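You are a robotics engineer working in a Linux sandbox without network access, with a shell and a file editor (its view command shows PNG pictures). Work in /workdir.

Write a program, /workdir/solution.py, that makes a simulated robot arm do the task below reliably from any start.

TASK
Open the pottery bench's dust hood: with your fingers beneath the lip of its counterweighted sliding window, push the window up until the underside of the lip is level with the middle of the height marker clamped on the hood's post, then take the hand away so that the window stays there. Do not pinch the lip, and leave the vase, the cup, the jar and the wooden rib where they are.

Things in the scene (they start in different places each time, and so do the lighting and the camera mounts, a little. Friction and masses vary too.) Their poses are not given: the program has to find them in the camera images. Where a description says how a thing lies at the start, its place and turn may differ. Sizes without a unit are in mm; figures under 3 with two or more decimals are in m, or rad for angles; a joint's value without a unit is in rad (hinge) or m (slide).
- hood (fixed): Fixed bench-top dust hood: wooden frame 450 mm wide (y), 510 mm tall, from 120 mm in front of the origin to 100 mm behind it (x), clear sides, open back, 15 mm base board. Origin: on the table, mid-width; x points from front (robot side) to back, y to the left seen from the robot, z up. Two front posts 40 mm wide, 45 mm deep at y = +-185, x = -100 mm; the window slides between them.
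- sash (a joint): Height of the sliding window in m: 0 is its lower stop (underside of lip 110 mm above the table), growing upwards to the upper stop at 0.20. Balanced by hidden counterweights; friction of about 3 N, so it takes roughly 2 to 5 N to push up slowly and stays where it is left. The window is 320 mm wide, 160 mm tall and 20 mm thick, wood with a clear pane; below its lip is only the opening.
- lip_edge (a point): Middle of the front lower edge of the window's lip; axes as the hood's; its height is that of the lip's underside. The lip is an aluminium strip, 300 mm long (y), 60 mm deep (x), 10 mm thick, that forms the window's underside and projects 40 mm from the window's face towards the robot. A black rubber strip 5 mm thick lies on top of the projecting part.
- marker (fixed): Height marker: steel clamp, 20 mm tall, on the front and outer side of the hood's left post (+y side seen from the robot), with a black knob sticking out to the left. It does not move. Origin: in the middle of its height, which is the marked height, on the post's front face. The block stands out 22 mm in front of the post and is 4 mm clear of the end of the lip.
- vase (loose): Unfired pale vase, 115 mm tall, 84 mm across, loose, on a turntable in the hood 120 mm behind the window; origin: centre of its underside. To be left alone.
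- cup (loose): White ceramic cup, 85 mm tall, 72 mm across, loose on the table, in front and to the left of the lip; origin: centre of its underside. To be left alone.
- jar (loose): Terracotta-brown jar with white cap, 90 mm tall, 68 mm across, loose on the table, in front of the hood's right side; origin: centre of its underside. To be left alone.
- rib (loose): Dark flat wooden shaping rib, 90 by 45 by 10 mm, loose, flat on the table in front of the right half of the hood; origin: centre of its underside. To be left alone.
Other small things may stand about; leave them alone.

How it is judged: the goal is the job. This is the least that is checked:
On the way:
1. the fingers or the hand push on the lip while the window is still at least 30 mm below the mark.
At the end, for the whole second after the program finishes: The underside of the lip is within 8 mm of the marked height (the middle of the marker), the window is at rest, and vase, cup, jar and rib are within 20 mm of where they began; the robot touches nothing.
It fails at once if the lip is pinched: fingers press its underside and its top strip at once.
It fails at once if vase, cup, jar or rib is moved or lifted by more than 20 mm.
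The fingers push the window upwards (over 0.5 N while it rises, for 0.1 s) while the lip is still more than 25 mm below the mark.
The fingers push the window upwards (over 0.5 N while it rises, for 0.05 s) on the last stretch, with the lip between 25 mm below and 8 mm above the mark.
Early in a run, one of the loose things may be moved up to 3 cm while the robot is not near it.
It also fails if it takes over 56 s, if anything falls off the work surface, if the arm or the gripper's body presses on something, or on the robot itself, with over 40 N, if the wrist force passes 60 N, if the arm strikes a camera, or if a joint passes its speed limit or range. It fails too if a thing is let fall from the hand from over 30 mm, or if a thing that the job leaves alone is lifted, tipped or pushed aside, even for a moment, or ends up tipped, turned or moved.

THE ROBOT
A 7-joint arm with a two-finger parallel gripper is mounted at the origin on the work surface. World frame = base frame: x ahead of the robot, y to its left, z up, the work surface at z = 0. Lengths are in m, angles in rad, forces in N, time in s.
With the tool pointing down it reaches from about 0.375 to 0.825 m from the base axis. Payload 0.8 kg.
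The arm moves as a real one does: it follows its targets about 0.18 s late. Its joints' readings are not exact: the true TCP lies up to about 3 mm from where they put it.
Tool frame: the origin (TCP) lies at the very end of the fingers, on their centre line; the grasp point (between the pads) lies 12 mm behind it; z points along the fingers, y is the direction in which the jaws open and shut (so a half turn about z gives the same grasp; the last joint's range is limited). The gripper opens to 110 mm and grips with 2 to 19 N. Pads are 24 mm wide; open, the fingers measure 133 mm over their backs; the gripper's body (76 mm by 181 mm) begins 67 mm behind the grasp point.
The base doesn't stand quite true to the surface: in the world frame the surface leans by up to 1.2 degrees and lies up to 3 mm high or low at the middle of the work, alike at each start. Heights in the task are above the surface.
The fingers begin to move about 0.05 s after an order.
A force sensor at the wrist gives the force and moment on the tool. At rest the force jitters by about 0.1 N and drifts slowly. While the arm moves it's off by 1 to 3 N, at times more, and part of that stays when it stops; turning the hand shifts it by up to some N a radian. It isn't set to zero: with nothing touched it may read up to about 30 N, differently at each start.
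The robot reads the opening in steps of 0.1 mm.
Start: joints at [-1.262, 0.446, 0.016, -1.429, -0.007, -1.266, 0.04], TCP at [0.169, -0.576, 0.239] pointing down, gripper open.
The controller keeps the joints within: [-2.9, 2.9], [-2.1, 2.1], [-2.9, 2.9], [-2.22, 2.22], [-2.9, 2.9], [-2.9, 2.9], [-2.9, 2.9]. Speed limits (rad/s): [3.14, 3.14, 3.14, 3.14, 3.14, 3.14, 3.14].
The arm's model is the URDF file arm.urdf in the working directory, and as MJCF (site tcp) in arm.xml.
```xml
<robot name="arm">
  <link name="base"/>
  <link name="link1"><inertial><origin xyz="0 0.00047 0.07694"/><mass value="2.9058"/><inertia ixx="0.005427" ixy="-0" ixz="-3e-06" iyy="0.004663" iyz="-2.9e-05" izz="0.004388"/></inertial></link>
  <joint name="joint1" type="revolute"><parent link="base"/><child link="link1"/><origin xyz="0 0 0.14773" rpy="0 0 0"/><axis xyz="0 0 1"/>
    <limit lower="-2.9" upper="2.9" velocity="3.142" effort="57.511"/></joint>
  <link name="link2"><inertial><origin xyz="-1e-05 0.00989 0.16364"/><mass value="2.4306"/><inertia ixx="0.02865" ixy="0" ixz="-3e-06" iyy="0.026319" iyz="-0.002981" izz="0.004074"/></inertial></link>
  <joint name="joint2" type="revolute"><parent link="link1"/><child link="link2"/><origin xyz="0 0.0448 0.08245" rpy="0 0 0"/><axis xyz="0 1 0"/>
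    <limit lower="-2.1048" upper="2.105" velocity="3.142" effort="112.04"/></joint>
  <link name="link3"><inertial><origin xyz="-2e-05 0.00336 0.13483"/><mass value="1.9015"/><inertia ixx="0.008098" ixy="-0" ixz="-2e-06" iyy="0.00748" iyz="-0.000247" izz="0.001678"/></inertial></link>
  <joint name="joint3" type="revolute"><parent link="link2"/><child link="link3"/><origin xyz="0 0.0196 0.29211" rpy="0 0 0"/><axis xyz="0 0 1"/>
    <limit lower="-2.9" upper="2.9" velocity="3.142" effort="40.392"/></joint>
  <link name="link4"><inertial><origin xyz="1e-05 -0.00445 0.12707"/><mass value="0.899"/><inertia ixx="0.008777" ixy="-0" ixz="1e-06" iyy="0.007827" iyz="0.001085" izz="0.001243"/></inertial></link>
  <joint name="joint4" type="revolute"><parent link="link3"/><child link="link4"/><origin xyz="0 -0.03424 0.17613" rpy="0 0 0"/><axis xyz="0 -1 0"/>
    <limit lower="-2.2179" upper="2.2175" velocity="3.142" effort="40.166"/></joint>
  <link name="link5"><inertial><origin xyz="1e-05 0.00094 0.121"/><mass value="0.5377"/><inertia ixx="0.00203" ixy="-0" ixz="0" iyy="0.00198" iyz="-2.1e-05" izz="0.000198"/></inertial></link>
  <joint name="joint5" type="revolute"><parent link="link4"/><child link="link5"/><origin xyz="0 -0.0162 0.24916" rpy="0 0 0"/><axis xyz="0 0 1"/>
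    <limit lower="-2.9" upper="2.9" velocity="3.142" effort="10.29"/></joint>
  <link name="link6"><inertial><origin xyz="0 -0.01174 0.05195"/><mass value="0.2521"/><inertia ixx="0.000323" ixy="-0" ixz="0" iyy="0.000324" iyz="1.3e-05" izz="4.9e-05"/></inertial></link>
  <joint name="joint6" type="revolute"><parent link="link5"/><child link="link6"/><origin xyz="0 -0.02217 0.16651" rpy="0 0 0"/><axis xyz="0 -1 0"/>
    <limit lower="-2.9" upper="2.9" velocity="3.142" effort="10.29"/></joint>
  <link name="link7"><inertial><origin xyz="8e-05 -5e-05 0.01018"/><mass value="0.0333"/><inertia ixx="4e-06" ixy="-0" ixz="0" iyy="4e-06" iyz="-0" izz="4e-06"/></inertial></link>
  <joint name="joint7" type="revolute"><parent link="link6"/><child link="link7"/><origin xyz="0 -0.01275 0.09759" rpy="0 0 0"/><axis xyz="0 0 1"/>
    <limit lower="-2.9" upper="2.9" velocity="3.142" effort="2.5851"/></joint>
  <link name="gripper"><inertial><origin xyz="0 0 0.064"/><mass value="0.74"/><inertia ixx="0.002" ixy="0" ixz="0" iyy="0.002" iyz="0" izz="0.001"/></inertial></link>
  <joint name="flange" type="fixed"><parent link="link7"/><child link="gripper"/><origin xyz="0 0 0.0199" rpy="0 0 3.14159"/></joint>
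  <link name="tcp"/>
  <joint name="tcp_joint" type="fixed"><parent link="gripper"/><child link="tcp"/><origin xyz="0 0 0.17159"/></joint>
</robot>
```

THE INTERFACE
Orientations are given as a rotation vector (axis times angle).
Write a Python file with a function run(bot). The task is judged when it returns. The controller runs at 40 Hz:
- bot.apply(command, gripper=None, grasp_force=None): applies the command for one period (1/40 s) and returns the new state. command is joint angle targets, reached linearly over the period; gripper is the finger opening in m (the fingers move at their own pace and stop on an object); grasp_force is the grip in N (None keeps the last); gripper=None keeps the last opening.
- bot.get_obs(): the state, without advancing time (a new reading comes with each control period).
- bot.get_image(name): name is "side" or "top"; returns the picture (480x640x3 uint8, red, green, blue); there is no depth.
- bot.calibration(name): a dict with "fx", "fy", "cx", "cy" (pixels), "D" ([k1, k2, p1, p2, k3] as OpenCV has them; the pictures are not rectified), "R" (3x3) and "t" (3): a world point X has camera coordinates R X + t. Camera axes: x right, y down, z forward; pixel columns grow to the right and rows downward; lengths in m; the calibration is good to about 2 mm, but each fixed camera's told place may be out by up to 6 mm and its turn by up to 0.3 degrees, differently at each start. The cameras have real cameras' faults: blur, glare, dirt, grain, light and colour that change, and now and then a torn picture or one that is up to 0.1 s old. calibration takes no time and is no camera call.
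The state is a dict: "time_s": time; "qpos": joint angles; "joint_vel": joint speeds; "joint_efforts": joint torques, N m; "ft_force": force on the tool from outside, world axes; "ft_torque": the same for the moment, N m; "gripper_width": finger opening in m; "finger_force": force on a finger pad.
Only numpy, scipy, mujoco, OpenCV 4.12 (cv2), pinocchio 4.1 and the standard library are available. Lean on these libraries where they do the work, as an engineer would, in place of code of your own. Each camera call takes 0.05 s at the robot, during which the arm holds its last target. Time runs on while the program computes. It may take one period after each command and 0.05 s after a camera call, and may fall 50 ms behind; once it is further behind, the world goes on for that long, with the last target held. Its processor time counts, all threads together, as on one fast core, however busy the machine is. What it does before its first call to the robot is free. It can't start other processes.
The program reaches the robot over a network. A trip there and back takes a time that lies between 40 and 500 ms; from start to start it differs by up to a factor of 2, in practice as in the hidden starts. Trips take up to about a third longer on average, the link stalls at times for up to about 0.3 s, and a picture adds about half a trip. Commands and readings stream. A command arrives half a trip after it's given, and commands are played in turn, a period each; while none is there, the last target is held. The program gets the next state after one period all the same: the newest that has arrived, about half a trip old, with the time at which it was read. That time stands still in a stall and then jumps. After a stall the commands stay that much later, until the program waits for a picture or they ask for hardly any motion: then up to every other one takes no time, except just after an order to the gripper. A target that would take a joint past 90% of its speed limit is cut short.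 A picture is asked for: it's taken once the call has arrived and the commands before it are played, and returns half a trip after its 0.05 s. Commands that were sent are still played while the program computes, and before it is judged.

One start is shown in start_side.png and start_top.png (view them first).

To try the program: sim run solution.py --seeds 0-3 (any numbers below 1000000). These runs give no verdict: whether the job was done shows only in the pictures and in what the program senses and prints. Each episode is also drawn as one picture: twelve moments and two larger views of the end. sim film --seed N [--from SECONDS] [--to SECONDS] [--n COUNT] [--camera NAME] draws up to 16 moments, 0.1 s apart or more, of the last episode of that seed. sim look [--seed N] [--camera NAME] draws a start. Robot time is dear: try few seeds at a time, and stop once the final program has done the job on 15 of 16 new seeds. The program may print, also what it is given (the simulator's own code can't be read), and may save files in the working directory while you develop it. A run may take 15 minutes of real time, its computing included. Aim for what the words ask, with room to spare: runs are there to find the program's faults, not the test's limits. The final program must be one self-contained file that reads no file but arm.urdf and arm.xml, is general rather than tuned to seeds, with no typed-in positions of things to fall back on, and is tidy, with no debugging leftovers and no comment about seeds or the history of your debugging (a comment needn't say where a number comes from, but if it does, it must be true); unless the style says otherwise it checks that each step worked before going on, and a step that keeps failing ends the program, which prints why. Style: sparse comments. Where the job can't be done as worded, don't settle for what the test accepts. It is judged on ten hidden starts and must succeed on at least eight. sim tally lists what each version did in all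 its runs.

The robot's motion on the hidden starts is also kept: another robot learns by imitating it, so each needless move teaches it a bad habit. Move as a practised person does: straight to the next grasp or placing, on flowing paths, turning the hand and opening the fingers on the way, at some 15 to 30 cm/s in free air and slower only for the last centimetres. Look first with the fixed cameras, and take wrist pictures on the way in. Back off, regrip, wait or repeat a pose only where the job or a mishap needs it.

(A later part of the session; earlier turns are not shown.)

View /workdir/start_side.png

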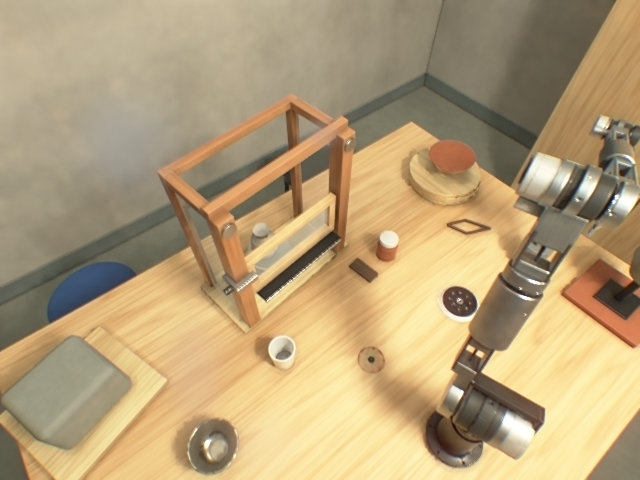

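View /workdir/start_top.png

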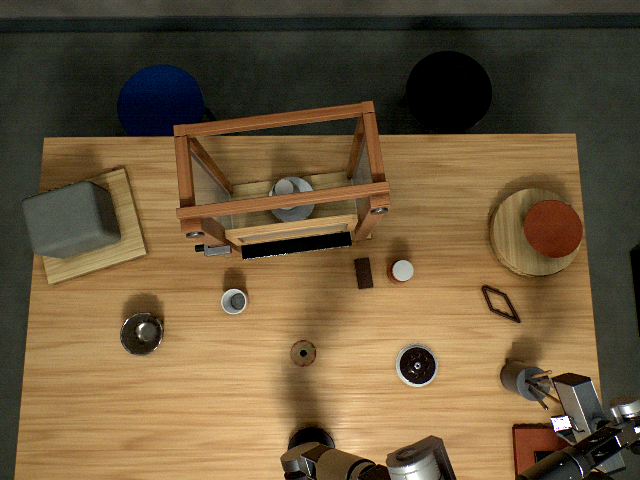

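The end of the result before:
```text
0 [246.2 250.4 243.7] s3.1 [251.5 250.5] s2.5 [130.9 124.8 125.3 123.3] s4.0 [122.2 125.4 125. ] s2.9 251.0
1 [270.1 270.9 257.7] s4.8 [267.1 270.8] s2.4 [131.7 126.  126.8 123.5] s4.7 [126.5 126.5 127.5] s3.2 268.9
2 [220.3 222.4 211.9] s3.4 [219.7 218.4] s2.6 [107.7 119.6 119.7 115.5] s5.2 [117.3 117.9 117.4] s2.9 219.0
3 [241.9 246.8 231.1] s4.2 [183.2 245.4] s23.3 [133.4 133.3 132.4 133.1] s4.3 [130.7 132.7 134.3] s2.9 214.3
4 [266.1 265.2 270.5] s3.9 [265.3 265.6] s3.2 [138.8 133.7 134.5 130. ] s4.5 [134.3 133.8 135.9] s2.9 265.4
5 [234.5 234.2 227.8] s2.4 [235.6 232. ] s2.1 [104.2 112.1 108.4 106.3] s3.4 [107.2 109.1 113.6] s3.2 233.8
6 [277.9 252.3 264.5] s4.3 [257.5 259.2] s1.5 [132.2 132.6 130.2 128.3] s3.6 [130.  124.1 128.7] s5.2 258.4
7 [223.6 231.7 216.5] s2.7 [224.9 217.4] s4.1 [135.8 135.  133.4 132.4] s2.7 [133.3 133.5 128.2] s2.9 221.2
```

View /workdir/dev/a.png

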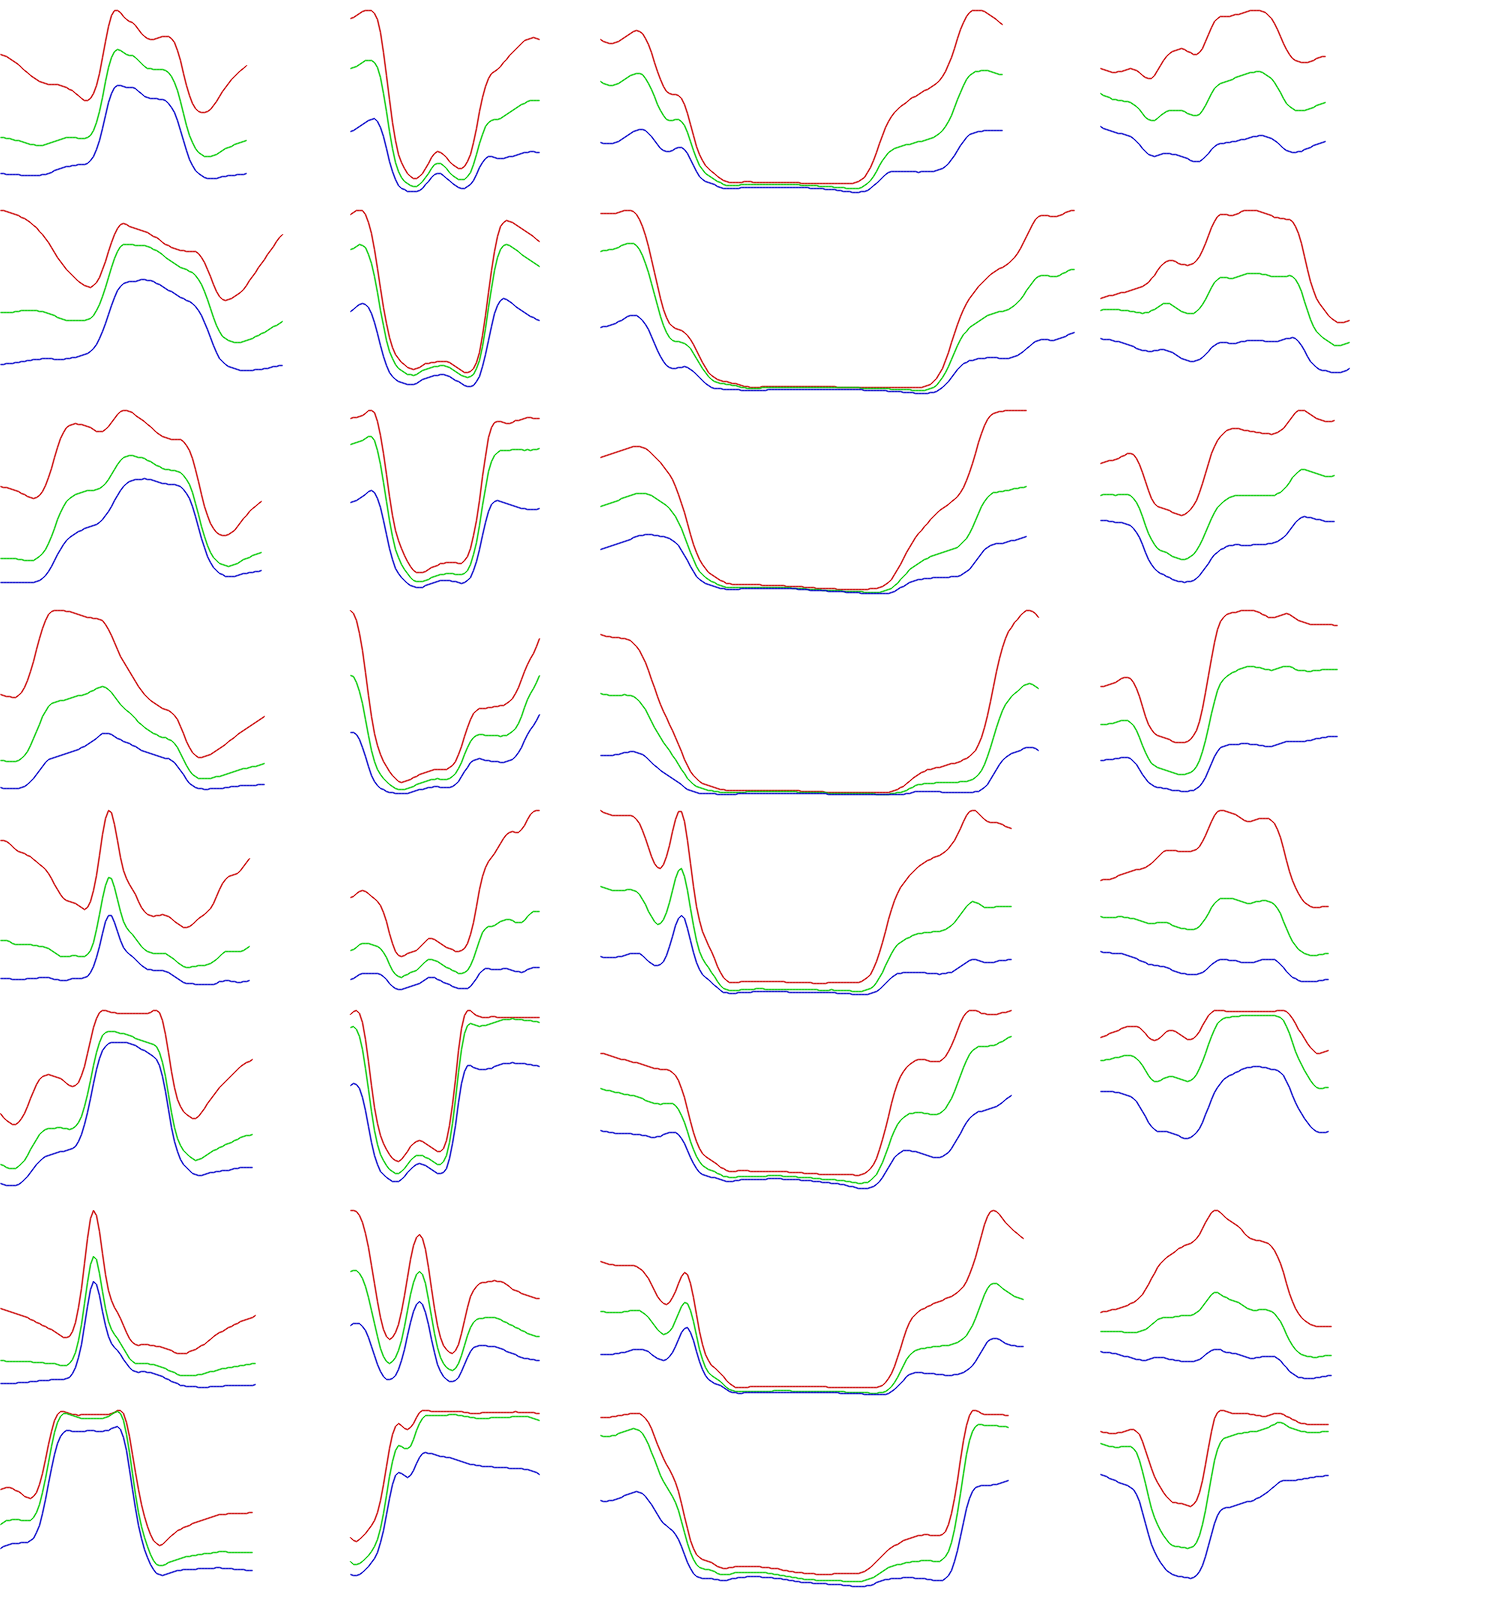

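```bash
cd /workdir; cat > dev/t3.py <<'E'
from vis import *
g,P=pickle.load(open('dev/ba2.pkl','rb'));M=[250.5,269.5,220,244,265.4,234,258,208];o=[]
y=np.arange(260,130,-.2);x=np.arange(-70,-170,-.2)
for c in(1,0):
  A=[]
  for k,p in enumerate(P):
    d=load(k);v=views(d,p)[c]
    X=np.stack(np.broadcast_arrays(x[:,None],y[None],M[k]+10),-1)/1000
    A.append(cv2.remap(d['im'][c],v.proj(X).astype('f4'),None,cv2.INTER_CUBIC)[...,::-1])
  for a in(np.mean(A,0),A[3],A[1]):
    a=np.ascontiguousarray(a.clip(0,255).astype('u1'))
    for t in(-122.5,-144.5):a[int((-70-t)*5),::4]=(0,255,0)
    for t in(154,205,215):a[::4,int((260-t)*5)]=(0,255,0)
    o.append(a)
  if c:
    L=((np.array(A).clip(0)/255)**2.2)
    print(np.c_[x,L[...,0][:,:,(y>168)&(y<198)].mean((0,2))*100,L[...,1][:,:,(y>223)&(y<235)].mean((0,2))*100][180:430:5].T)
cv2.imwrite('dev/a.png',np.vstack([np.hstack(o[:3]),np.hstack(o[3:])]))
E
python3 dev/t3.py
```

View /workdir/dev/a.png

```text
[[-106.  -107.  -108.  -109.  -110.  -111.  -112.  -113.  -114.  -115.  -116.  -117.  -118.  -119.  -120.  -121.  -122.  -123.  -124.  -125.  -126.  -127.  -128.
  -129.  -130.  -131.  -132.  -133.  -134.  -135.  -136.  -137.  -138.  -139.  -140.  -141.  -142.  -143.  -144.  -145.  -146.  -147.  -148.  -149.  -150.  -151.
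  -152.  -153.  -154.  -155. ]
 [   6.9    7.4    7.9    8.4    8.7    9.1    9.5    9.9   10.2   10.3   10.4   10.2    9.9    9.1    8.     6.7    5.8    5.2    5.1    5.5    8.2   15.6   26.
    33.1   34.1   33.    32.8   33.5   34.3   34.9   35.5   36.2   36.6   37.2   38.9   42.9   47.4   48.4   41.7   29.2   18.1   13.6   14.9   18.1   20.2   20.6
    20.6   20.7   20.6   20.5]
 [  35.9   40.6   45.5   50.2   53.3   55.7   59.6   63.5   58.6   38.8   16.1    4.3    1.6    1.5    2.4    3.2    3.8    4.7    6.6    9.8   13.5   14.9   11.4
     5.3    1.6    1.2    4.    16.    37.8   54.5   58.5   55.8   52.8   51.5   50.6   49.6   48.2   47.2   47.3   47.9   48.3   48.4   48.6   48.8   49.    49.
    49.2   49.6   50.2   51. ]]
```

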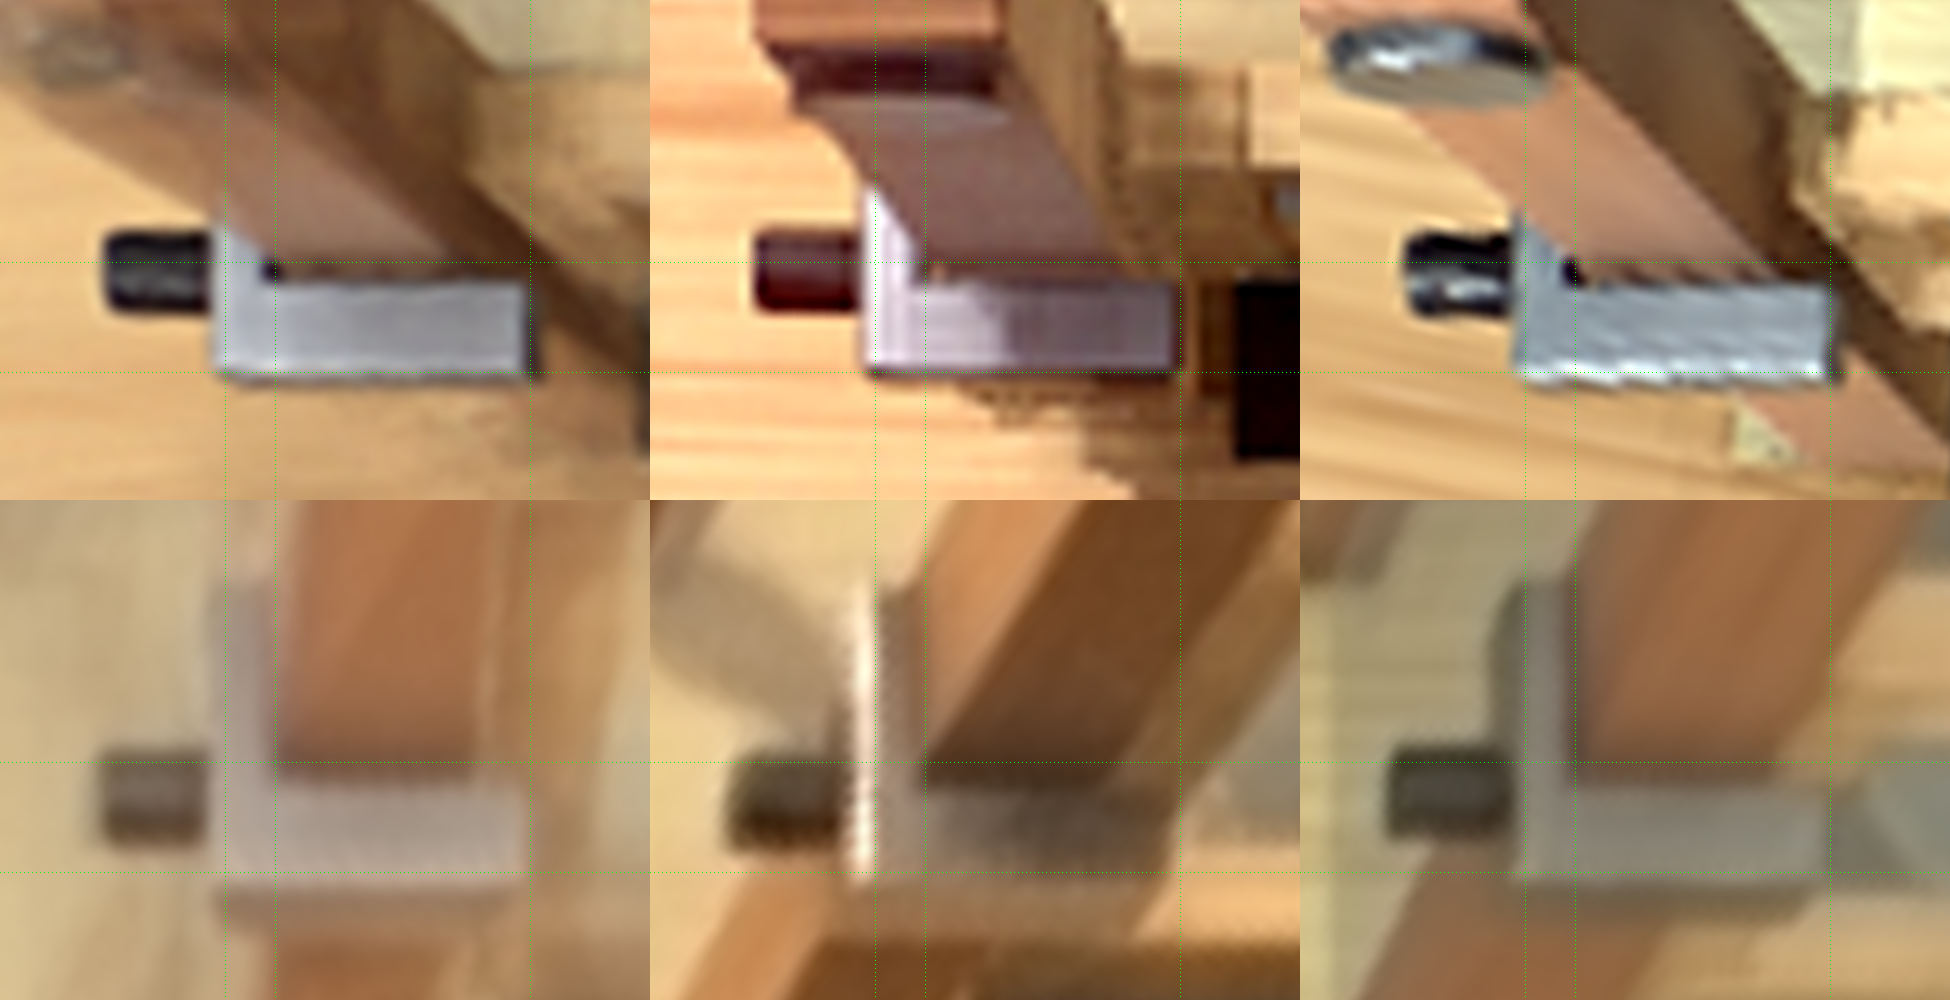

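```bash
cd /workdir; cat > solution.py <<'E'
"""Push the dust hood's window up to the height marker, with shut fingers beneath its lip."""
import itertools

import cv2
import numpy as np
import pinocchio as pin
from scipy.interpolate import BSpline, CubicSpline
from scipy.ndimage import gaussian_filter1d
from scipy.optimize import least_squares
from scipy.special import expit, ndtr

cv2.setNumThreads(1)

MM = 1e-3
PERIOD = 1 / 40
TRIES = 3
GAMMA = 2.2
LUMA = np.array([0.299, 0.587, 0.114])

# Shapes in the hood's frame. Bars are x, y and z ranges.
CROSS_BARS = [[(-97, -78), (-205, 205), (480, 510)], [(76.5, 94.5), (-178, 178), (467, 490)]]
LEFT_BARS = [[(-122.5, -77.5), (165, 205), (15, 490)], [(-77.5, 72.5), (178, 202.5), (467, 490)],
             [(72.5, 96.5), (178, 202), (15, 490)]]
BARS = MM * np.array(CROSS_BARS + LEFT_BARS + [[x, (-y[1], -y[0]), z] for x, y, z in LEFT_BARS])
POST_FACE = -122.5 * MM
LIP_FRONT = -150 * MM
KNOB_RADIUS = 9 * MM
# Edges that run along y, as (x, height above the lip's underside or above the mark).
LIP_EDGES = MM * np.array([(-150, 0), (-150, 10), (-110, 15), (-110, 40)])
RAIL_EDGES = MM * np.array([(-110, 140), (-110, 160), (-90, 160)])
MARKER_EDGES = MM * np.array([(-144.5, -10), (-144.5, 10), (-127, 10)])

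# The point of the fingers' upper edge that carries the lip, in the tool frame.
SEAT = MM * np.array([12, 0, -35])
# The elbow cannot fold enough for a level hand this near the base; swinging it out helps.
SLANT = np.radians(45)
STEEPEST = np.radians(62)
POSTURE = np.array([0.8, 0.75, -1.0, -2.05, 2.0, -0.7, -1.8])
JOINT_LIMITS = np.array([2.9, 2.1, 2.9, 2.22, 2.9, 2.9, 2.9])

FREE_SPEED, PUSH_SPEED, TOUCH_SPEED = 0.28, 0.15, 0.05
ACCELERATION = 0.45
JOINT_SPEED = 1.6
FORCE_LIMIT = 22.0
LAST_STRETCH = 15 * MM
TOLERANCE = 5 * MM


class Failure(Exception):
    pass


def rotation(vector):
    return pin.exp3(np.array(vector, float))


def grid(x, y, z):
    return np.stack(np.meshgrid(x, y, z, indexing="ij"), -1).reshape(-1, 3)


def sample(image, pixels):
    rows = pixels.reshape(-1, pixels.shape[-2], 2).astype(np.float32)
    colours = cv2.remap(image, rows, None, cv2.INTER_CUBIC, borderMode=cv2.BORDER_REPLICATE)
    return colours.reshape(*pixels.shape[:-1], 3).clip(0)


def picture(bot, name):
    return bot.get_image(name).astype(np.float32) / 255


def hood_frame(pose):
    return rotation([pose[3], pose[4], 0]) @ rotation([0, 0, pose[5]]), pose[:3]


class View:
    """A camera as seen from the hood's frame, with a small correction to its mounting."""

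    def __init__(self, calibration, pose=np.zeros(6), correction=np.zeros(6)):
        axes, origin = hood_frame(pose)
        turn = rotation(correction[3:])
        self.calibration = calibration
        self.R = turn @ calibration["R"] @ axes
        self.t = turn @ (calibration["R"] @ origin + calibration["t"] + correction[:3])
        self.eye = -self.R.T @ self.t

    def project(self, points):
        c = self.calibration
        k1, k2, p1, p2, k3 = c["D"]
        local = points @ self.R.T + self.t
        x, y = local[..., 0] / local[..., 2], local[..., 1] / local[..., 2]
        r = x * x + y * y
        gain = 1 + r * (k1 + r * (k2 + r * k3)) + 2 * (p1 * y + p2 * x)
        return np.stack([c["fx"] * (x * gain + p2 * r) + c["cx"],
                         c["fy"] * (y * gain + p1 * r) + c["cy"]], -1)


def rough_pose(calibration, image):
    """Find the reddish ring of bars at the top of the hood."""
    step, half = 6 * MM, 46
    xs, ys = np.arange(0.1, 1.3, step), np.arange(-0.7, 0.7, step)
    plane = grid(xs, ys, 0.485).reshape(len(xs), len(ys), 3)
    flat = sample(cv2.GaussianBlur(image, (0, 0), 1.3), View(calibration).project(plane))
    redness = (flat[..., 0] - flat[..., 1]) / (flat.sum(2) + 0.12)
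    u, v = np.mgrid[-half:half + 1, -half:half + 1] * step
    found = []
    for yaw in np.radians(np.arange(-34, 35, 2)):
        x, y = np.cos(yaw) * u + np.sin(yaw) * v, np.cos(yaw) * v - np.sin(yaw) * u
        off = abs(np.maximum(abs(x) - 85 * MM, abs(y) - 191 * MM))
        bar, beside = off < 12 * MM, (off > 14 * MM) & (off < 30 * MM)
        template = (bar / bar.mean() - beside / beside.mean()).astype(np.float32)
        match = cv2.matchTemplate(redness, template, cv2.TM_CCOEFF_NORMED)
        _, score, _, (j, i) = cv2.minMaxLoc(match)
        found.append((score, xs[i + half], ys[j + half], yaw))
    _, x, y, yaw = max(found)
    return np.array([x, y, 0, 0, 0, yaw])


def outline(view):
    """Short visible pieces of the bars' silhouettes, as pairs of end points."""
    pieces = []
    for bar, axis, a, b in itertools.product(BARS, range(3), (0, 1), (0, 1)):
        facing = view.eye < bar[:, 0], view.eye > bar[:, 1]
        j, k = (axis + 1) % 3, (axis + 2) % 3
        low, high = bar[axis]
        if facing[a][j] != facing[b][k] and high - low > 0.1:
            count = int((high - low) / (0.04 if axis == 2 else 0.025))
            line = np.empty((count + 1, 3))
            line[:, axis] = np.linspace(low + 4 * MM, high - 4 * MM, count + 1)
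            line[:, j], line[:, k] = bar[j, a], bar[k, b]
            pieces += zip(line, line[1:])
    pieces = np.array(pieces)
    rays = pieces.reshape(-1, 3) - view.eye
    cuts = (BARS - view.eye[:, None]) / rays[:, None, :, None]
    enter, leave = cuts.min(3).max(2), cuts.max(3).min(2)
    hidden = (enter < leave) & (enter < 0.998)
    return pieces[~hidden.reshape(len(pieces), -1).any(1)]


def edge_strength(image, ends, reach, gamma):
    along = ends[:, 1] - ends[:, 0]
    normals = along[:, ::-1] * [1, -1] / np.linalg.norm(along, axis=1, keepdims=True)
    offsets = np.arange(-reach - 0.75, reach + 0.76, 0.25)
    feet = np.linspace(ends[:, 0], ends[:, 1], 8, axis=1)
    pixels = feet[:, :, None] + normals[:, None, None] * offsets[:, None]
    colours = sample(image, pixels).mean(1) ** gamma
    return normals, offsets[2:-2], np.linalg.norm(colours[:, 4:] - colours[:, :-4], axis=2)


def best_shift(image, ends):
    """The shift in pixels that lays most of the outline on edges."""
    normals, offsets, strength = edge_strength(image, ends, 14, 1)
    strength /= strength + 1.5 * strength.mean(1, keepdims=True) + 1e-6
    shifts = np.mgrid[-9:10, -9:10].reshape(2, -1).T
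    index = np.rint((shifts @ normals.T - offsets[0]) * 4).astype(int)
    return shifts[strength[np.arange(len(ends)), index].sum(1).argmax()]


def nearest_edges(image, ends, reach):
    normals, offsets, strength = edge_strength(image, ends, reach, GAMMA)
    inner = strength[:, 1:-1]
    is_peak = (inner >= strength[:, 2:]) & (inner > strength[:, :-2])
    score = is_peak * inner * np.exp(-0.5 * (offsets[1:-1] / reach) ** 2)
    peak, best = score.argmax(1) + 1, score.max(1)
    before, at, after = (strength[np.arange(len(ends)), peak + i] for i in (-1, 0, 1))
    fine = np.clip((after - before) / np.maximum(2 * at - before - after, 1e-9), -1, 1) / 8
    pixels = ends.mean(1) + normals * (offsets[peak] + fine)[:, None]
    return pixels, normals, best / (best + 0.7 * np.median(best) + 1e-9)


def fit_frame(calibrations, images):
    """The hood's pose, the side and top views, and the share of the outline that fits."""
    prior = np.r_[rough_pose(calibrations[1], images[1]), np.zeros(12)]
    spread = np.r_[0.05, 0.05, 0.004, 0.012, 0.012, 0.1, ([0.003] * 3 + [0.0025] * 3) * 2]

    def views(p):
        return [View(c, p[:6], e) for c, e in zip(calibrations, p[6:].reshape(2, 6))]

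    def misses(p):
        return [((view.project(points) - pixels) * normals).sum(1)
                for view, (points, pixels, normals, _) in zip(views(p), matches)]

    def residuals(p):
        miss = np.concatenate(misses(p)) * 4 / reach
        weights = np.concatenate([match[3] for match in matches])
        return np.r_[np.sign(miss) * np.sqrt(np.log1p(miss ** 2)) * weights, (p - prior) / spread]

    fit = prior
    for reach, align in ((3, True), (2.5, True), (1.5, False), (1.2, False)):
        matches = []
        for view, image in zip(views(fit), images):
            pieces = outline(view)
            ends = view.project(pieces)
            if align:
                ends += best_shift(image, ends)
            matches.append((pieces.mean(1), *nearest_edges(image, ends, reach)))
        fit = least_squares(residuals, fit, x_scale=spread, method="lm", ftol=1e-3).x
    share = min(np.mean((abs(miss) < 0.6) & (match[3] > 0.1))
                for miss, match in zip(misses(fit), matches))
    return fit[:6], views(fit), share


def patch_colours(view, image, heights, x, y, z):
    """Mean colour of a patch (given in mm) when raised to each of the heights."""
    points = MM * grid(x, y, z) + heights[:, None, None] * [0, 0, 1]
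    return sample(image, view.project(points)).mean(1) + 0.04


def lip_likeness(view, image, heights):
    """A black strip, darker than what lies behind it and in front of it."""
    def light(x, z):
        return np.log(patch_colours(view, image, heights, x, np.arange(60, 136, 5), z) @ LUMA)

    behind = light(-110, [24, 30, 36]) - light([-115, -120, -125], 15)
    in_front = light([-153, -157], 0) - light([-135, -140, -145], 15)
    return behind + in_front + np.minimum(behind, in_front)


def marker_likeness(view, image, heights):
    """A dark knob beside a block that is greyer than the post."""
    def light(x, y):
        return np.log(patch_colours(view, image, heights, x, y, 0) @ LUMA)

    def redness(x, z):
        colours = patch_colours(view, image, heights, x, np.arange(171, 200, 4), z)
        return np.log(colours[:, 0] / colours[:, 1])

    across, along = [-128, -125, -120, -117], [225, 229, 233]
    around = [light([-138, -135], along), light([-110, -107], along), light(across, [245, 248])]
    knob = np.min(around, 0) - light(across, along)
    post = np.minimum(redness(-122.5, [16, 22, 28]), redness(-144.5, [-22, -28, -34]))
    return knob + 3 * (post - redness([-142, -138, -134], 10))


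def band_misfit(view, image, heights, span, edges, glints=()):
    """How badly blurred bands between the edges explain the picture, at each height."""
    def on_post_face(corners, height):
        x, z = np.reshape(corners, (-1, 2)).T
        eye_x, _, eye_z = view.eye
        return eye_z + (z + height - eye_z) * (POST_FACE - eye_x) / (x - eye_x)

    blur = 3.2 * MM
    middle = on_post_face(edges, heights.mean())
    zs = np.arange(middle.min() - 15 * MM, middle.max() + 15 * MM, MM)
    ys = np.arange(*span) * MM
    plane = grid(POST_FACE, ys, zs).reshape(len(ys), len(zs), 3)
    profile = ((sample(image, view.project(plane)) @ LUMA) ** GAMMA).mean(0)
    profile /= profile.mean()
    misfit = []
    for height in heights:
        steps = ndtr((zs[:, None] - on_post_face(edges, height)) / blur)
        lines = np.exp(-0.5 * ((zs[:, None] - on_post_face(glints, height)) / blur) ** 2)
        basis = np.column_stack([np.ones(len(zs)), steps, lines])
        fitted = basis @ np.linalg.lstsq(basis, profile, rcond=None)[0]
        misfit.append(np.mean((profile - fitted) ** 2))
    return np.log(np.array(misfit) + 0.03 ** 2)


def lip_misfits(view, image, heights):
    return [band_misfit(view, image, heights, (60, 130), LIP_EDGES, LIP_EDGES[1]),
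            band_misfit(view, image, heights, (0, 125), RAIL_EDGES)]


def marker_misfits(view, image, heights):
    axis = np.array([POST_FACE, 0])
    across = np.array([view.eye[2] - heights.mean(), POST_FACE - view.eye[0]])
    across *= KNOB_RADIUS / np.linalg.norm(across)
    return [band_misfit(view, image, heights, (171, 199), MARKER_EDGES, MARKER_EDGES[1]),
            band_misfit(view, image, heights, (226, 236), [axis - across, axis + across], axis)]


def find_height(views, images, likeness, misfits):
    """A part's height, refined in the first view, and how far its two features disagree."""
    heights = np.arange(95, 325) * MM
    score = sum(likeness(view, image, heights) for view, image in zip(views, images))
    height = heights[score.argmax()]
    for reach in (9 * MM, 5 * MM):
        heights = height + np.linspace(-reach, reach, 31)
        first, second = misfits(views[0], images[0], heights)
        height = heights[(first + second).argmin()]
    return height, abs(heights[first.argmin()] - heights[second.argmin()])


class Hood:
    """The hood's pose and the heights of its lip and its mark."""

    def __init__(self, bot):
        self.bot = bot
        names = "side", "top"
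        calibrations = [bot.calibration(name) for name in names]
        for _ in range(2 * TRIES):
            images = [picture(bot, name) for name in names]
            pose, self.views, share = fit_frame(calibrations, images)
            self.axes, self.origin = hood_frame(pose)
            self.lip, lip_doubt = find_height(self.views, images, lip_likeness, lip_misfits)
            self.mark, mark_doubt = find_height(self.views, images, marker_likeness, marker_misfits)
            if share > 0.5 and max(lip_doubt, mark_doubt) < TOLERANCE and self.mark > self.lip:
                return
        raise Failure("the hood, its lip or its marker cannot be made out in the pictures")

    def gap(self):
        """Look again; how far the lip is below the mark."""
        for _ in range(2 * TRIES):
            images = [picture(self.bot, "side")]
            self.lip, doubt = find_height(self.views, images, lip_likeness, lip_misfits)
            mark, _ = find_height(self.views, images, marker_likeness, marker_misfits)
            if doubt < TOLERANCE and abs(mark - self.mark) < TOLERANCE:
                return (mark + self.mark) / 2 - self.lip
        raise Failure("the pictures keep disagreeing about the heights of the lip and the marker")

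    def point(self, height, out=0.0, left=0.0):
        """A world point, placed relative to the track of the middle of the lip's edge."""
        return self.origin + self.axes @ [LIP_FRONT - out, left, height]


def curve(corners):
    """Close-set points of a smooth curve that rounds the given corners."""
    degree = min(2, len(corners) - 1)
    spans = len(corners) - degree
    knots = np.r_[[0] * degree, np.arange(spans + 1), [spans] * degree]
    return BSpline(knots, np.array(corners), degree)(np.linspace(0, spans, 14 * spans + 1))


def arc_length(points):
    return np.r_[0, np.cumsum(np.linalg.norm(np.diff(points, axis=0), axis=1))]


def timed(points, joints, speeds):
    """One joint target per period, within the speed and acceleration limits."""
    length = arc_length(points)
    path = CubicSpline(length, joints)
    s, step = np.linspace(0, length[-1], 400, retstep=True)
    speed = np.minimum(np.interp(s, length, np.broadcast_to(speeds, len(points))),
                       JOINT_SPEED / abs(path(s, 1)).max(1))
    speed[[0, -1]] = 0
    speed = np.sqrt((speed ** 2 + 2 * ACCELERATION * abs(s[:, None] - s)).min(1))
    times = np.r_[0, np.cumsum(2 * step / (speed[1:] + speed[:-1]))]
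    ticks = np.arange(-PERIOD, times[-1] + 3 * PERIOD, PERIOD)
    return gaussian_filter1d(path(np.interp(ticks, times, s)), 1.5, axis=0, mode="nearest")


class Arm:
    def __init__(self, bot):
        self.model = pin.buildModelFromUrdf("arm.urdf")
        tcp = self.model.frames[self.model.getFrameId("tcp")]
        placement = tcp.placement * pin.SE3(np.eye(3), SEAT)
        self.frame = self.model.addFrame(
            pin.Frame("seat", tcp.parentJoint, placement, pin.FrameType.OP_FRAME))
        self.data = self.model.createData()
        self.bot = bot
        self.target = np.array(bot.get_obs()["qpos"])

    def seat(self, q):
        pin.framesForwardKinematics(self.model, self.data, q)
        pose = self.data.oMf[self.frame]
        return pose.translation.copy(), pose.rotation.copy()

    def solve(self, point, axes, q, posture, firmness=1.0):
        """Joints that put the seat on the point; the slant gives way near a joint limit."""
        weights = np.r_[1000, 1000, 1000, firmness * np.array([40, 12, 40])]
        for _ in range(60):
            position, hand = self.seat(q)
            error = np.r_[hand.T @ (point - position), pin.log3(hand.T @ axes)]
            jacobian = pin.computeFrameJacobian(self.model, self.data, q, self.frame, pin.LOCAL)
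            excess = (abs(q) - JOINT_LIMITS + 0.07) / 0.02
            rows = np.vstack([weights[:, None] * jacobian, np.eye(7),
                              np.diag(np.sign(q) * expit(excess) / 0.02)])
            wanted = np.r_[weights * error, posture - q, -np.logaddexp(0, excess)]
            step = np.linalg.solve(rows.T @ rows + np.eye(7), rows.T @ wanted)
            q = q + step / max(1, abs(step).max() / 0.2)
            if abs(step).max() < 3e-4:
                break
        return q

    def track(self, points, axes, postures, firmness=1.0):
        joints = [self.target]
        postures = np.broadcast_to(postures, (len(points), 7))
        firmness = np.broadcast_to(firmness, len(points))
        for point, posture, firm in zip(points[1:], postures[1:], firmness[1:]):
            q = self.solve(point, axes, joints[-1], posture, firm)
            if np.linalg.norm(self.seat(q)[0] - point) > 2 * MM or any(abs(q) > JOINT_LIMITS - 0.02):
                raise Failure("the lip is out of the arm's reach")
            joints.append(q)
        return np.array(joints)

    def play(self, targets):
        """Follow the targets with the fingers shut; back out if something blocks the way."""
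        rest = np.array(self.bot.get_obs()["ft_force"])
        for i, q in enumerate(targets):
            state = self.bot.apply(q, gripper=0.0, grasp_force=5.0)
            self.target = q
            if np.linalg.norm(state["ft_force"] - rest) > FORCE_LIMIT:
                for back in targets[i::-1][:30]:
                    self.bot.apply(back)
                raise Failure("the hand met far more resistance than the window should give")

    def settle(self):
        for _ in range(40):
            if abs(self.bot.apply(self.target)["joint_vel"]).max() < 0.06:
                return

    def shift(self, offset, axes, posture, speed):
        start = self.seat(self.target)[0]
        points = curve([start, start + offset])
        self.play(timed(points, self.track(points, axes, posture), speed))
        self.settle()


def plan_push(arm, hood, axes, posture, height):
    """One sweep: over the things on the bench, down in front of the lip, under it and up."""
    start, edge = arm.seat(arm.target)[0], hood.point(hood.lip)
    far = np.linalg.norm(edge - start) > 0.2
    corners = [start]
    if far:
        over = hood.point(start[2], out=0.07, left=0.25 * (start - edge) @ hood.axes[:, 1])
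        corners += [start + 0.25 * (over - start) + [0, 0, 0.06], over,
                    hood.point(hood.lip + 0.05, out=0.055)]
    corners += [hood.point(hood.lip - 0.018, out=0.04), hood.point(hood.lip - 0.018),
                hood.point(min(hood.lip, height) - 0.003), hood.point(height)]
    points = curve(corners)
    length = arc_length(points)
    touch = np.linalg.norm(points - edge, axis=1).argmin()
    to_go = length[touch] - length

    postures, firmness = posture, 1.0
    if far:
        progress = np.sin(np.pi / 2 * np.minimum(length / (length[touch] - 0.04), 1))
        postures = arm.target + progress[:, None] * (posture - arm.target)
        firmness = progress ** 12
    joints = arm.track(points, axes, postures, firmness)
    if -arm.seat(joints[touch])[1][2, 2] > np.sin(STEEPEST):
        raise Failure("the hood is too near for the fingers to get beneath the lip")
    speeds = np.minimum(TOUCH_SPEED + 2.0 * np.maximum(abs(to_go) - 0.008, 0),
                        np.where(to_go > 0, FREE_SPEED, PUSH_SPEED))
    return timed(points, joints, speeds)


def working_pose(arm, hood):
    """The hand's axes and the arm's posture beneath the lip."""
    axes = hood.axes @ rotation([0, np.pi / 2 + SLANT, 0]) @ rotation([0, 0, np.pi])
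    return axes, arm.solve(hood.point(hood.lip), axes, POSTURE, POSTURE)


def open_hood(bot):
    arm = Arm(bot)
    hood = Hood(bot)
    print(f"lip at {hood.lip / MM:.1f} mm, mark at {hood.mark / MM:.1f} mm")
    axes, posture = working_pose(arm, hood)
    for _ in range(TRIES):
        height = hood.mark - LAST_STRETCH
        arm.play(plan_push(arm, hood, axes, posture, height))
        arm.settle()
        gap = hood.gap()
        print(f"{gap / MM:.1f} mm to go")
        if MM < gap < 2.5 * LAST_STRETCH:
            arm.shift(gap * hood.axes[:, 2], axes, posture, TOUCH_SPEED)
        arm.shift(hood.axes @ [-0.06, 0, -0.012], axes, posture, FREE_SPEED)
        gap = hood.gap()
        if abs(gap) <= TOLERANCE:
            return gap
        if gap < 0:
            raise Failure(f"the lip ended {-gap / MM:.1f} mm above the mark")
    raise Failure(f"the lip is still {gap / MM:.1f} mm below the mark after {TRIES} pushes")


def run(bot):
    try:
        print(f"done: the lip rests {-open_hood(bot) / MM:+.1f} mm from the mark")
    except Failure as failure:
        print(f"stopped: {failure}")
E
cat > dev/off.py <<'E'
import sys,glob,pickle,time;sys.path.insert(0,'.')
from solution import *
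np.set_printoptions(precision=1,suppress=True,linewidth=170)
def parts(v,im,h,f):
    hs=h+np.linspace(-.006,.006,61);return np.array([hs[m.argmin()]-h for m in f(v,im,hs)])*1000
if __name__=='__main__':
 for f in sorted(glob.glob('dev/cap_*.pkl')):
  d=pickle.load(open(f,'rb'))
  for i in(0,1):
    t=time.process_time();ims=[d[n][i].astype('f4')/255 for n in('side','top')]
    p,V,sh=fit_frame([d['cal'][n] for n in('side','top')],ims);t1=time.process_time()
    l,_=find_height(V,ims,lip_likeness,lip_misfits);m,_=find_height(V,ims,marker_likeness,marker_misfits);t2=time.process_time()
    hs=np.arange(95,325)*MM
    print(f[-5],p*1000,f'{sh:.2f} lip {l*1e3:.1f}',parts(V[0],ims[0],l,lip_misfits),[int(95+lip_likeness(v,a,hs).argmax()) for v,a in zip(V,ims)],f'mark {m*1e3:.1f}',parts(V[0],ims[0],m,marker_misfits),[int(95+marker_likeness(v,a,hs).argmax()) for v,a in zip(V,ims)],f'{t1-t:.2f} {t2-t1:.2f}')
E
cat > dev/plan.py <<'E'
import sys,time;sys.path.insert(0,'.')
from solution import *
np.set_printoptions(precision=2,suppress=True,linewidth=190)
class B:
    def get_obs(s):return {'qpos':np.array([-1.262,0.446,0.016,-1.429,-0.007,-1.266,0.04])}
for x,y,yaw in [*itertools.product((.68,.78),(-.12,.12),(-15,15)),(.72,0,0)]:
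    arm=Arm(B());h=Hood.__new__(Hood);h.axes,h.origin=hood_frame(np.array([x,y,0,0,0,np.radians(yaw)]));h.lip=.11
    t=time.process_time();ax,po=working_pose(arm,h)
    try:Q=plan_push(arm,h,ax,po,.27)
    except Failure as e:print(x,y,yaw,e);continue
    t=time.process_time()-t
    S=[arm.seat(q) for q in Q];P=np.array([h.axes.T@(p-h.origin) for p,_ in S]);sl=np.degrees([np.arcsin(-R[2,2]) for _,R in S])
    fing=grid([-12,12],[-15,15],np.arange(-80,1,4))*MM-SEAT;body=grid([-38,38],[-91,91],[-79,-170])*MM-SEAT
    W=lambda X:np.array([(p+X@R.T-h.origin)@h.axes for p,R in S]);Fw,Bw=W(fing),W(body);k=P[:,2].argmin()
    cl=np.hypot(np.maximum(-.15-Fw[:k,:,0],0),np.maximum(abs(Fw[:k,:,2]-.1175)-.0075,0)).min()
    print(x,y,yaw,f'T {len(Q)/40:.1f} cpu {t:.2f} slant {sl[k]:.0f} {sl[-1]:.0f} fingerclr {cl*1e3:.0f} bodyx {Bw[...,0].max()*1e3:.0f} bodyz {Bw[...,2].min()*1e3:.0f} vmax {abs(np.diff(Q,axis=0)).max()*40:.2f} amax {abs(np.diff(Q,2,axis=0)).max()*1600:.1f} q4 {Q[:,3].min():.3f}',abs(np.diff(Q,axis=0)).sum(0),Q[-1])
for i in range(0,len(Q)-1,6):print(i,P[i]*1000,round(sl[i]),round(np.linalg.norm(P[i+1]-P[i])*40,2),Q[i])
E
export OPENBLAS_NUM_THREADS=1; python3 dev/off.py; python3 dev/plan.py
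```

```text
0 [ 744.4   -2.6   -3.3  -11.5    3.4 -214.5] 0.84 lip 125.2 [ 0.4 -1.4] [126, 143] mark 249.7 [-0.6  0.2] [251, 245] 0.13 0.03
0 [ 744.4   -2.7   -3.3  -11.5    3.5 -214.5] 0.85 lip 125.2 [ 0.4 -1.4] [126, 143] mark 249.7 [-0.6  0.2] [251, 246] 0.11 0.02
1 [710.1  61.9  -6.2  -9.3   3.9 196.7] 0.89 lip 126.0 [ 0.2 -0.4] [126, 127] mark 267.1 [-2.2  0.2] [267, 257] 0.10 0.03
1 [710.1  61.9  -6.2  -9.4   3.8 196.7] 0.90 lip 126.0 [ 0.2 -0.4] [126, 126] mark 267.1 [-2.4  0.2] [267, 257] 0.10 0.02
2 [ 698.1    5.6   -0.9  -10.9   -3.4 -180.3] 0.87 lip 115.3 [ 0.2 -0.2] [117, 136] mark 216.6 [ 0.  -0.2] [218, 212] 0.09 0.02
2 [ 698.     5.6   -0.9  -10.8   -3.3 -180.4] 0.88 lip 115.3 [ 0.2 -0.2] [117, 136] mark 216.6 [ 0.  -0.2] [218, 214] 0.10 0.02
3 [ 701.4 -108.9    0.7  -15.     0.4   35.1] 0.89 lip 131.3 [ 0.6 -1.2] [132, 142] mark 239.5 [ 0.8 -0.2] [238, 235] 0.10 0.02
3 [ 701.4 -109.     0.7  -15.1    0.4   35.1] 0.88 lip 131.3 [ 0.8 -1.2] [132, 141] mark 239.5 [1. 0.] [238, 235] 0.10 0.03
4 [ 763.3   22.9   -7.   -10.1   -3.3 -185.2] 0.81 lip 131.2 [-0.4  0.6] [131, 125] mark 261.7 [-0.2  0.6] [259, 263] 0.10 0.02
4 [ 762.6   23.    -7.   -10.    -1.8 -185. ] 0.80 lip 132.0 [-0.4  0.2] [132, 126] mark 262.3 [-0.4  0. ] [260, 263] 0.10 0.02
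5 [751.1  31.4  -5.  -10.9  -1.6 -98.7] 0.68 lip 105.2 [-0.2  2.8] [106, 113] mark 230.7 [ 0.6 -0.4] [230, 232] 0.10 0.02
5 [751.2  31.4  -5.  -10.7  -1.7 -98.7] 0.68 lip 105.2 [-0.4  2.8] [106, 112] mark 230.4 [ 0.4 -0.4] [230, 232] 0.10 0.02
6 [723.8 -55.3   0.2 -12.2  -1.3 -54.1] 0.90 lip 130.0 [ 0.4 -3.4] [130, 130] mark 255.6 [-0.6  0.4] [257, 242] 0.10 0.02
6 [723.7 -55.3   0.3 -12.1  -1.2 -54. ] 0.88 lip 130.0 [ 0.4 -3.2] [130, 128] mark 255.4 [-0.6  0.6] [256, 243] 0.10 0.02
7 [ 745.8   59.    -2.4  -11.5   -1.3 -120.7] 0.85 lip 150.3 [ 2.8 -0.4] [142, 151] mark 202.3 [ 0. -6.] [198, 199] 0.10 0.02
7 [ 745.7   59.    -2.4  -11.4   -1.1 -120.8] 0.83 lip 150.3 [ 3.2 -0.4] [142, 151] mark 201.9 [ 0.2 -6. ] [198, 200] 0.11 0.03
0.68 -0.12 -15 T 5.4 cpu 0.03 slant 48 44 fingerclr 26 bodyx -162 bodyz 91 vmax 1.60 amax 7.9 q4 -2.158 [2.53 1.43 2.33 0.91 2.79 1.19 2.74] [ 0.95  0.87 -1.56 -1.98  1.62 -0.76 -1.06]
0.68 -0.12 15 T 5.1 cpu 0.02 slant 45 45 fingerclr 24 bodyx -163 bodyz 88 vmax 1.59 amax 6.3 q4 -2.057 [1.7  0.82 1.6  0.84 2.22 0.23 2.74] [ 0.38  0.69 -1.29 -1.85  1.58 -1.19 -1.76]
0.68 0.12 -15 T 8.1 cpu 0.03 slant 45 44 fingerclr 14 bodyx -163 bodyz 88 vmax 2.77 amax 38.8 q4 -2.142 [3.65 3.18 3.93 1.   4.09 2.61 4.56] [ 1.1   0.32 -0.77 -1.92  2.48  0.42 -1.92]
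0.68 0.12 15 T 5.8 cpu 0.03 slant 48 44 fingerclr 27 bodyx -162 bodyz 91 vmax 1.59 amax 5.8 q4 -2.158 [2.68 1.32 1.99 0.91 2.64 0.9  2.77] [ 1.14  0.75 -1.48 -1.98  1.65 -0.86 -1.37]
0.78 -0.12 -15 T 5.5 cpu 0.02 slant 45 44 fingerclr 24 bodyx -163 bodyz 88 vmax 1.38 amax 5.3 q4 -1.992 [2.24 1.04 1.82 0.81 2.78 1.29 2.41] [ 0.78  0.88 -1.37 -1.75  1.53 -0.68 -0.9 ]
0.78 -0.12 15 T 5.3 cpu 0.02 slant 45 45 fingerclr 24 bodyx -163 bodyz 88 vmax 1.59 amax 6.4 q4 -1.842 [1.6  0.83 1.42 0.65 2.19 0.29 2.5 ] [ 0.31  0.78 -1.17 -1.63  1.6  -1.14 -1.61]
0.78 0.12 -15 T 6.9 cpu 0.02 slant 45 44 fingerclr 24 bodyx -163 bodyz 88 vmax 1.62 amax 17.3 q4 -2.137 [3.34 2.37 2.7  1.12 2.61 2.05 2.89] [ 0.72  0.41 -0.47 -1.73  2.53  0.43 -2.05]
0.78 0.12 15 T 6.0 cpu 0.02 slant 45 44 fingerclr 24 bodyx -163 bodyz 88 vmax 1.44 amax 4.6 q4 -1.988 [2.28 0.94 1.65 0.83 2.58 0.77 2.61] [ 0.9   0.76 -1.26 -1.75  1.58 -0.81 -1.28]
0.72 0 0 T 5.6 cpu 0.02 slant 45 44 fingerclr 25 bodyx -163 bodyz 88 vmax 1.58 amax 5.8 q4 -2.141 [2.54 1.17 2.02 0.93 2.81 1.09 2.65] [ 0.99  0.79 -1.45 -1.92  1.62 -0.77 -1.2 ]
0 [-547.84 -587.38  273.75] 90 0.01 [-1.26  0.45  0.02 -1.43 -0.01 -1.27  0.04]
6 [-545.72 -584.54  275.27] 89 0.06 [-1.25  0.44  0.   -1.43  0.01 -1.26  0.03]
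12 [-538.31 -574.58  280.27] 88 0.13 [-1.22  0.42 -0.04 -1.45  0.06 -1.26 -0.02]
18 [-525.   -556.71  288.14] 84 0.2 [-1.15  0.4  -0.12 -1.47  0.14 -1.24 -0.11]
24 [-505.58 -530.65  297.33] 80 0.26 [-1.05  0.36 -0.23 -1.51  0.27 -1.22 -0.23]
30 [-481.46 -498.27  305.57] 73 0.28 [-0.93  0.32 -0.37 -1.57  0.42 -1.19 -0.37]
36 [-456.57 -464.85  310.84] 66 0.28 [-0.8   0.29 -0.5  -1.64  0.57 -1.17 -0.52]
42 [-431.53 -431.22  313.28] 60 0.28 [-0.67  0.27 -0.62 -1.71  0.73 -1.14 -0.66]
48 [-406.44 -397.55  313.2 ] 53 0.28 [-0.53  0.25 -0.73 -1.78  0.88 -1.11 -0.8 ]
54 [-381.39 -363.92  310.92] 48 0.28 [-0.39  0.24 -0.83 -1.85  1.03 -1.07 -0.93]
60 [-356.44 -330.44  306.7 ] 43 0.28 [-0.25  0.24 -0.91 -1.92  1.17 -1.04 -1.06]
66 [-331.76 -297.11  300.83] 40 0.28 [-0.1   0.25 -0.99 -1.97  1.27 -0.99 -1.22]
72 [-308.11 -263.96  293.83] 42 0.28 [ 0.07  0.28 -1.06 -1.99  1.3  -0.94 -1.44]
78 [-285.03 -229.89  285.49] 42 0.28 [ 0.25  0.31 -1.14 -2.01  1.36 -0.88 -1.62]
84 [-263.4  -195.34  275.44] 42 0.28 [ 0.42  0.37 -1.22 -2.04  1.48 -0.82 -1.69]
90 [-243.75 -160.36  263.27] 42 0.28 [ 0.56  0.45 -1.28 -2.06  1.58 -0.79 -1.69]
96 [-227.08 -125.    248.03] 43 0.28 [ 0.66  0.52 -1.3  -2.08  1.65 -0.76 -1.66]
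102 [-215.45  -89.89  228.32] 44 0.28 [ 0.74  0.57 -1.28 -2.09  1.71 -0.72 -1.64]
108 [-210.5   -56.63  203.26] 45 0.28 [ 0.8   0.62 -1.25 -2.12  1.79 -0.68 -1.63]
114 [-206.28  -26.28  174.63] 46 0.28 [ 0.84  0.69 -1.22 -2.13  1.87 -0.66 -1.63]
120 [-200.86   -4.46  143.04] 47 0.22 [ 0.86  0.79 -1.2  -2.14  1.98 -0.69 -1.65]
126 [-193.95    0.08  114.62] 47 0.17 [ 0.84  0.88 -1.17 -2.14  2.08 -0.75 -1.69]
132 [-181.97    0.     96.41] 46 0.12 [ 0.79  0.91 -1.11 -2.13  2.17 -0.75 -1.77]
138 [-166.64   -0.01   92.12] 45 0.09 [ 0.74  0.88 -1.05 -2.11  2.21 -0.71 -1.84]
144 [-154.73    0.     94.23] 45 0.07 [ 0.72  0.87 -1.02 -2.08  2.2  -0.69 -1.83]
150 [-150.05    0.01  100.97] 45 0.05 [ 0.72  0.85 -1.02 -2.07  2.17 -0.67 -1.81]
156 [-150.      0.01  108.58] 45 0.05 [ 0.72  0.83 -1.03 -2.07  2.15 -0.66 -1.79]
162 [-150.      0.01  116.11] 45 0.05 [ 0.73  0.82 -1.03 -2.06  2.12 -0.64 -1.78]
168 [-150.      0.01  124.6 ] 45 0.07 [ 0.74  0.79 -1.04 -2.06  2.09 -0.63 -1.75]
174 [-150.      0.02  135.72] 45 0.09 [ 0.75  0.77 -1.05 -2.05  2.05 -0.61 -1.72]
180 [-149.99    0.04  150.71] 45 0.12 [ 0.77  0.74 -1.06 -2.04  1.99 -0.59 -1.67]
186 [-149.98    0.04  170.44] 45 0.15 [ 0.8   0.71 -1.1  -2.03  1.91 -0.57 -1.6 ]
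192 [-149.96    0.    192.78] 44 0.15 [ 0.85  0.7  -1.16 -2.01  1.82 -0.58 -1.5 ]
198 [-149.94   -0.04  215.26] 44 0.15 [ 0.9   0.72 -1.24 -1.98  1.75 -0.62 -1.4 ]
204 [-149.93   -0.06  237.75] 44 0.15 [ 0.95  0.75 -1.33 -1.96  1.69 -0.67 -1.3 ]
210 [-149.97   -0.01  257.61] 44 0.1 [ 0.98  0.77 -1.41 -1.93  1.65 -0.73 -1.24]
216 [-150.      0.01  267.87] 44 0.03 [ 0.99  0.79 -1.44 -1.92  1.63 -0.76 -1.2 ]
```

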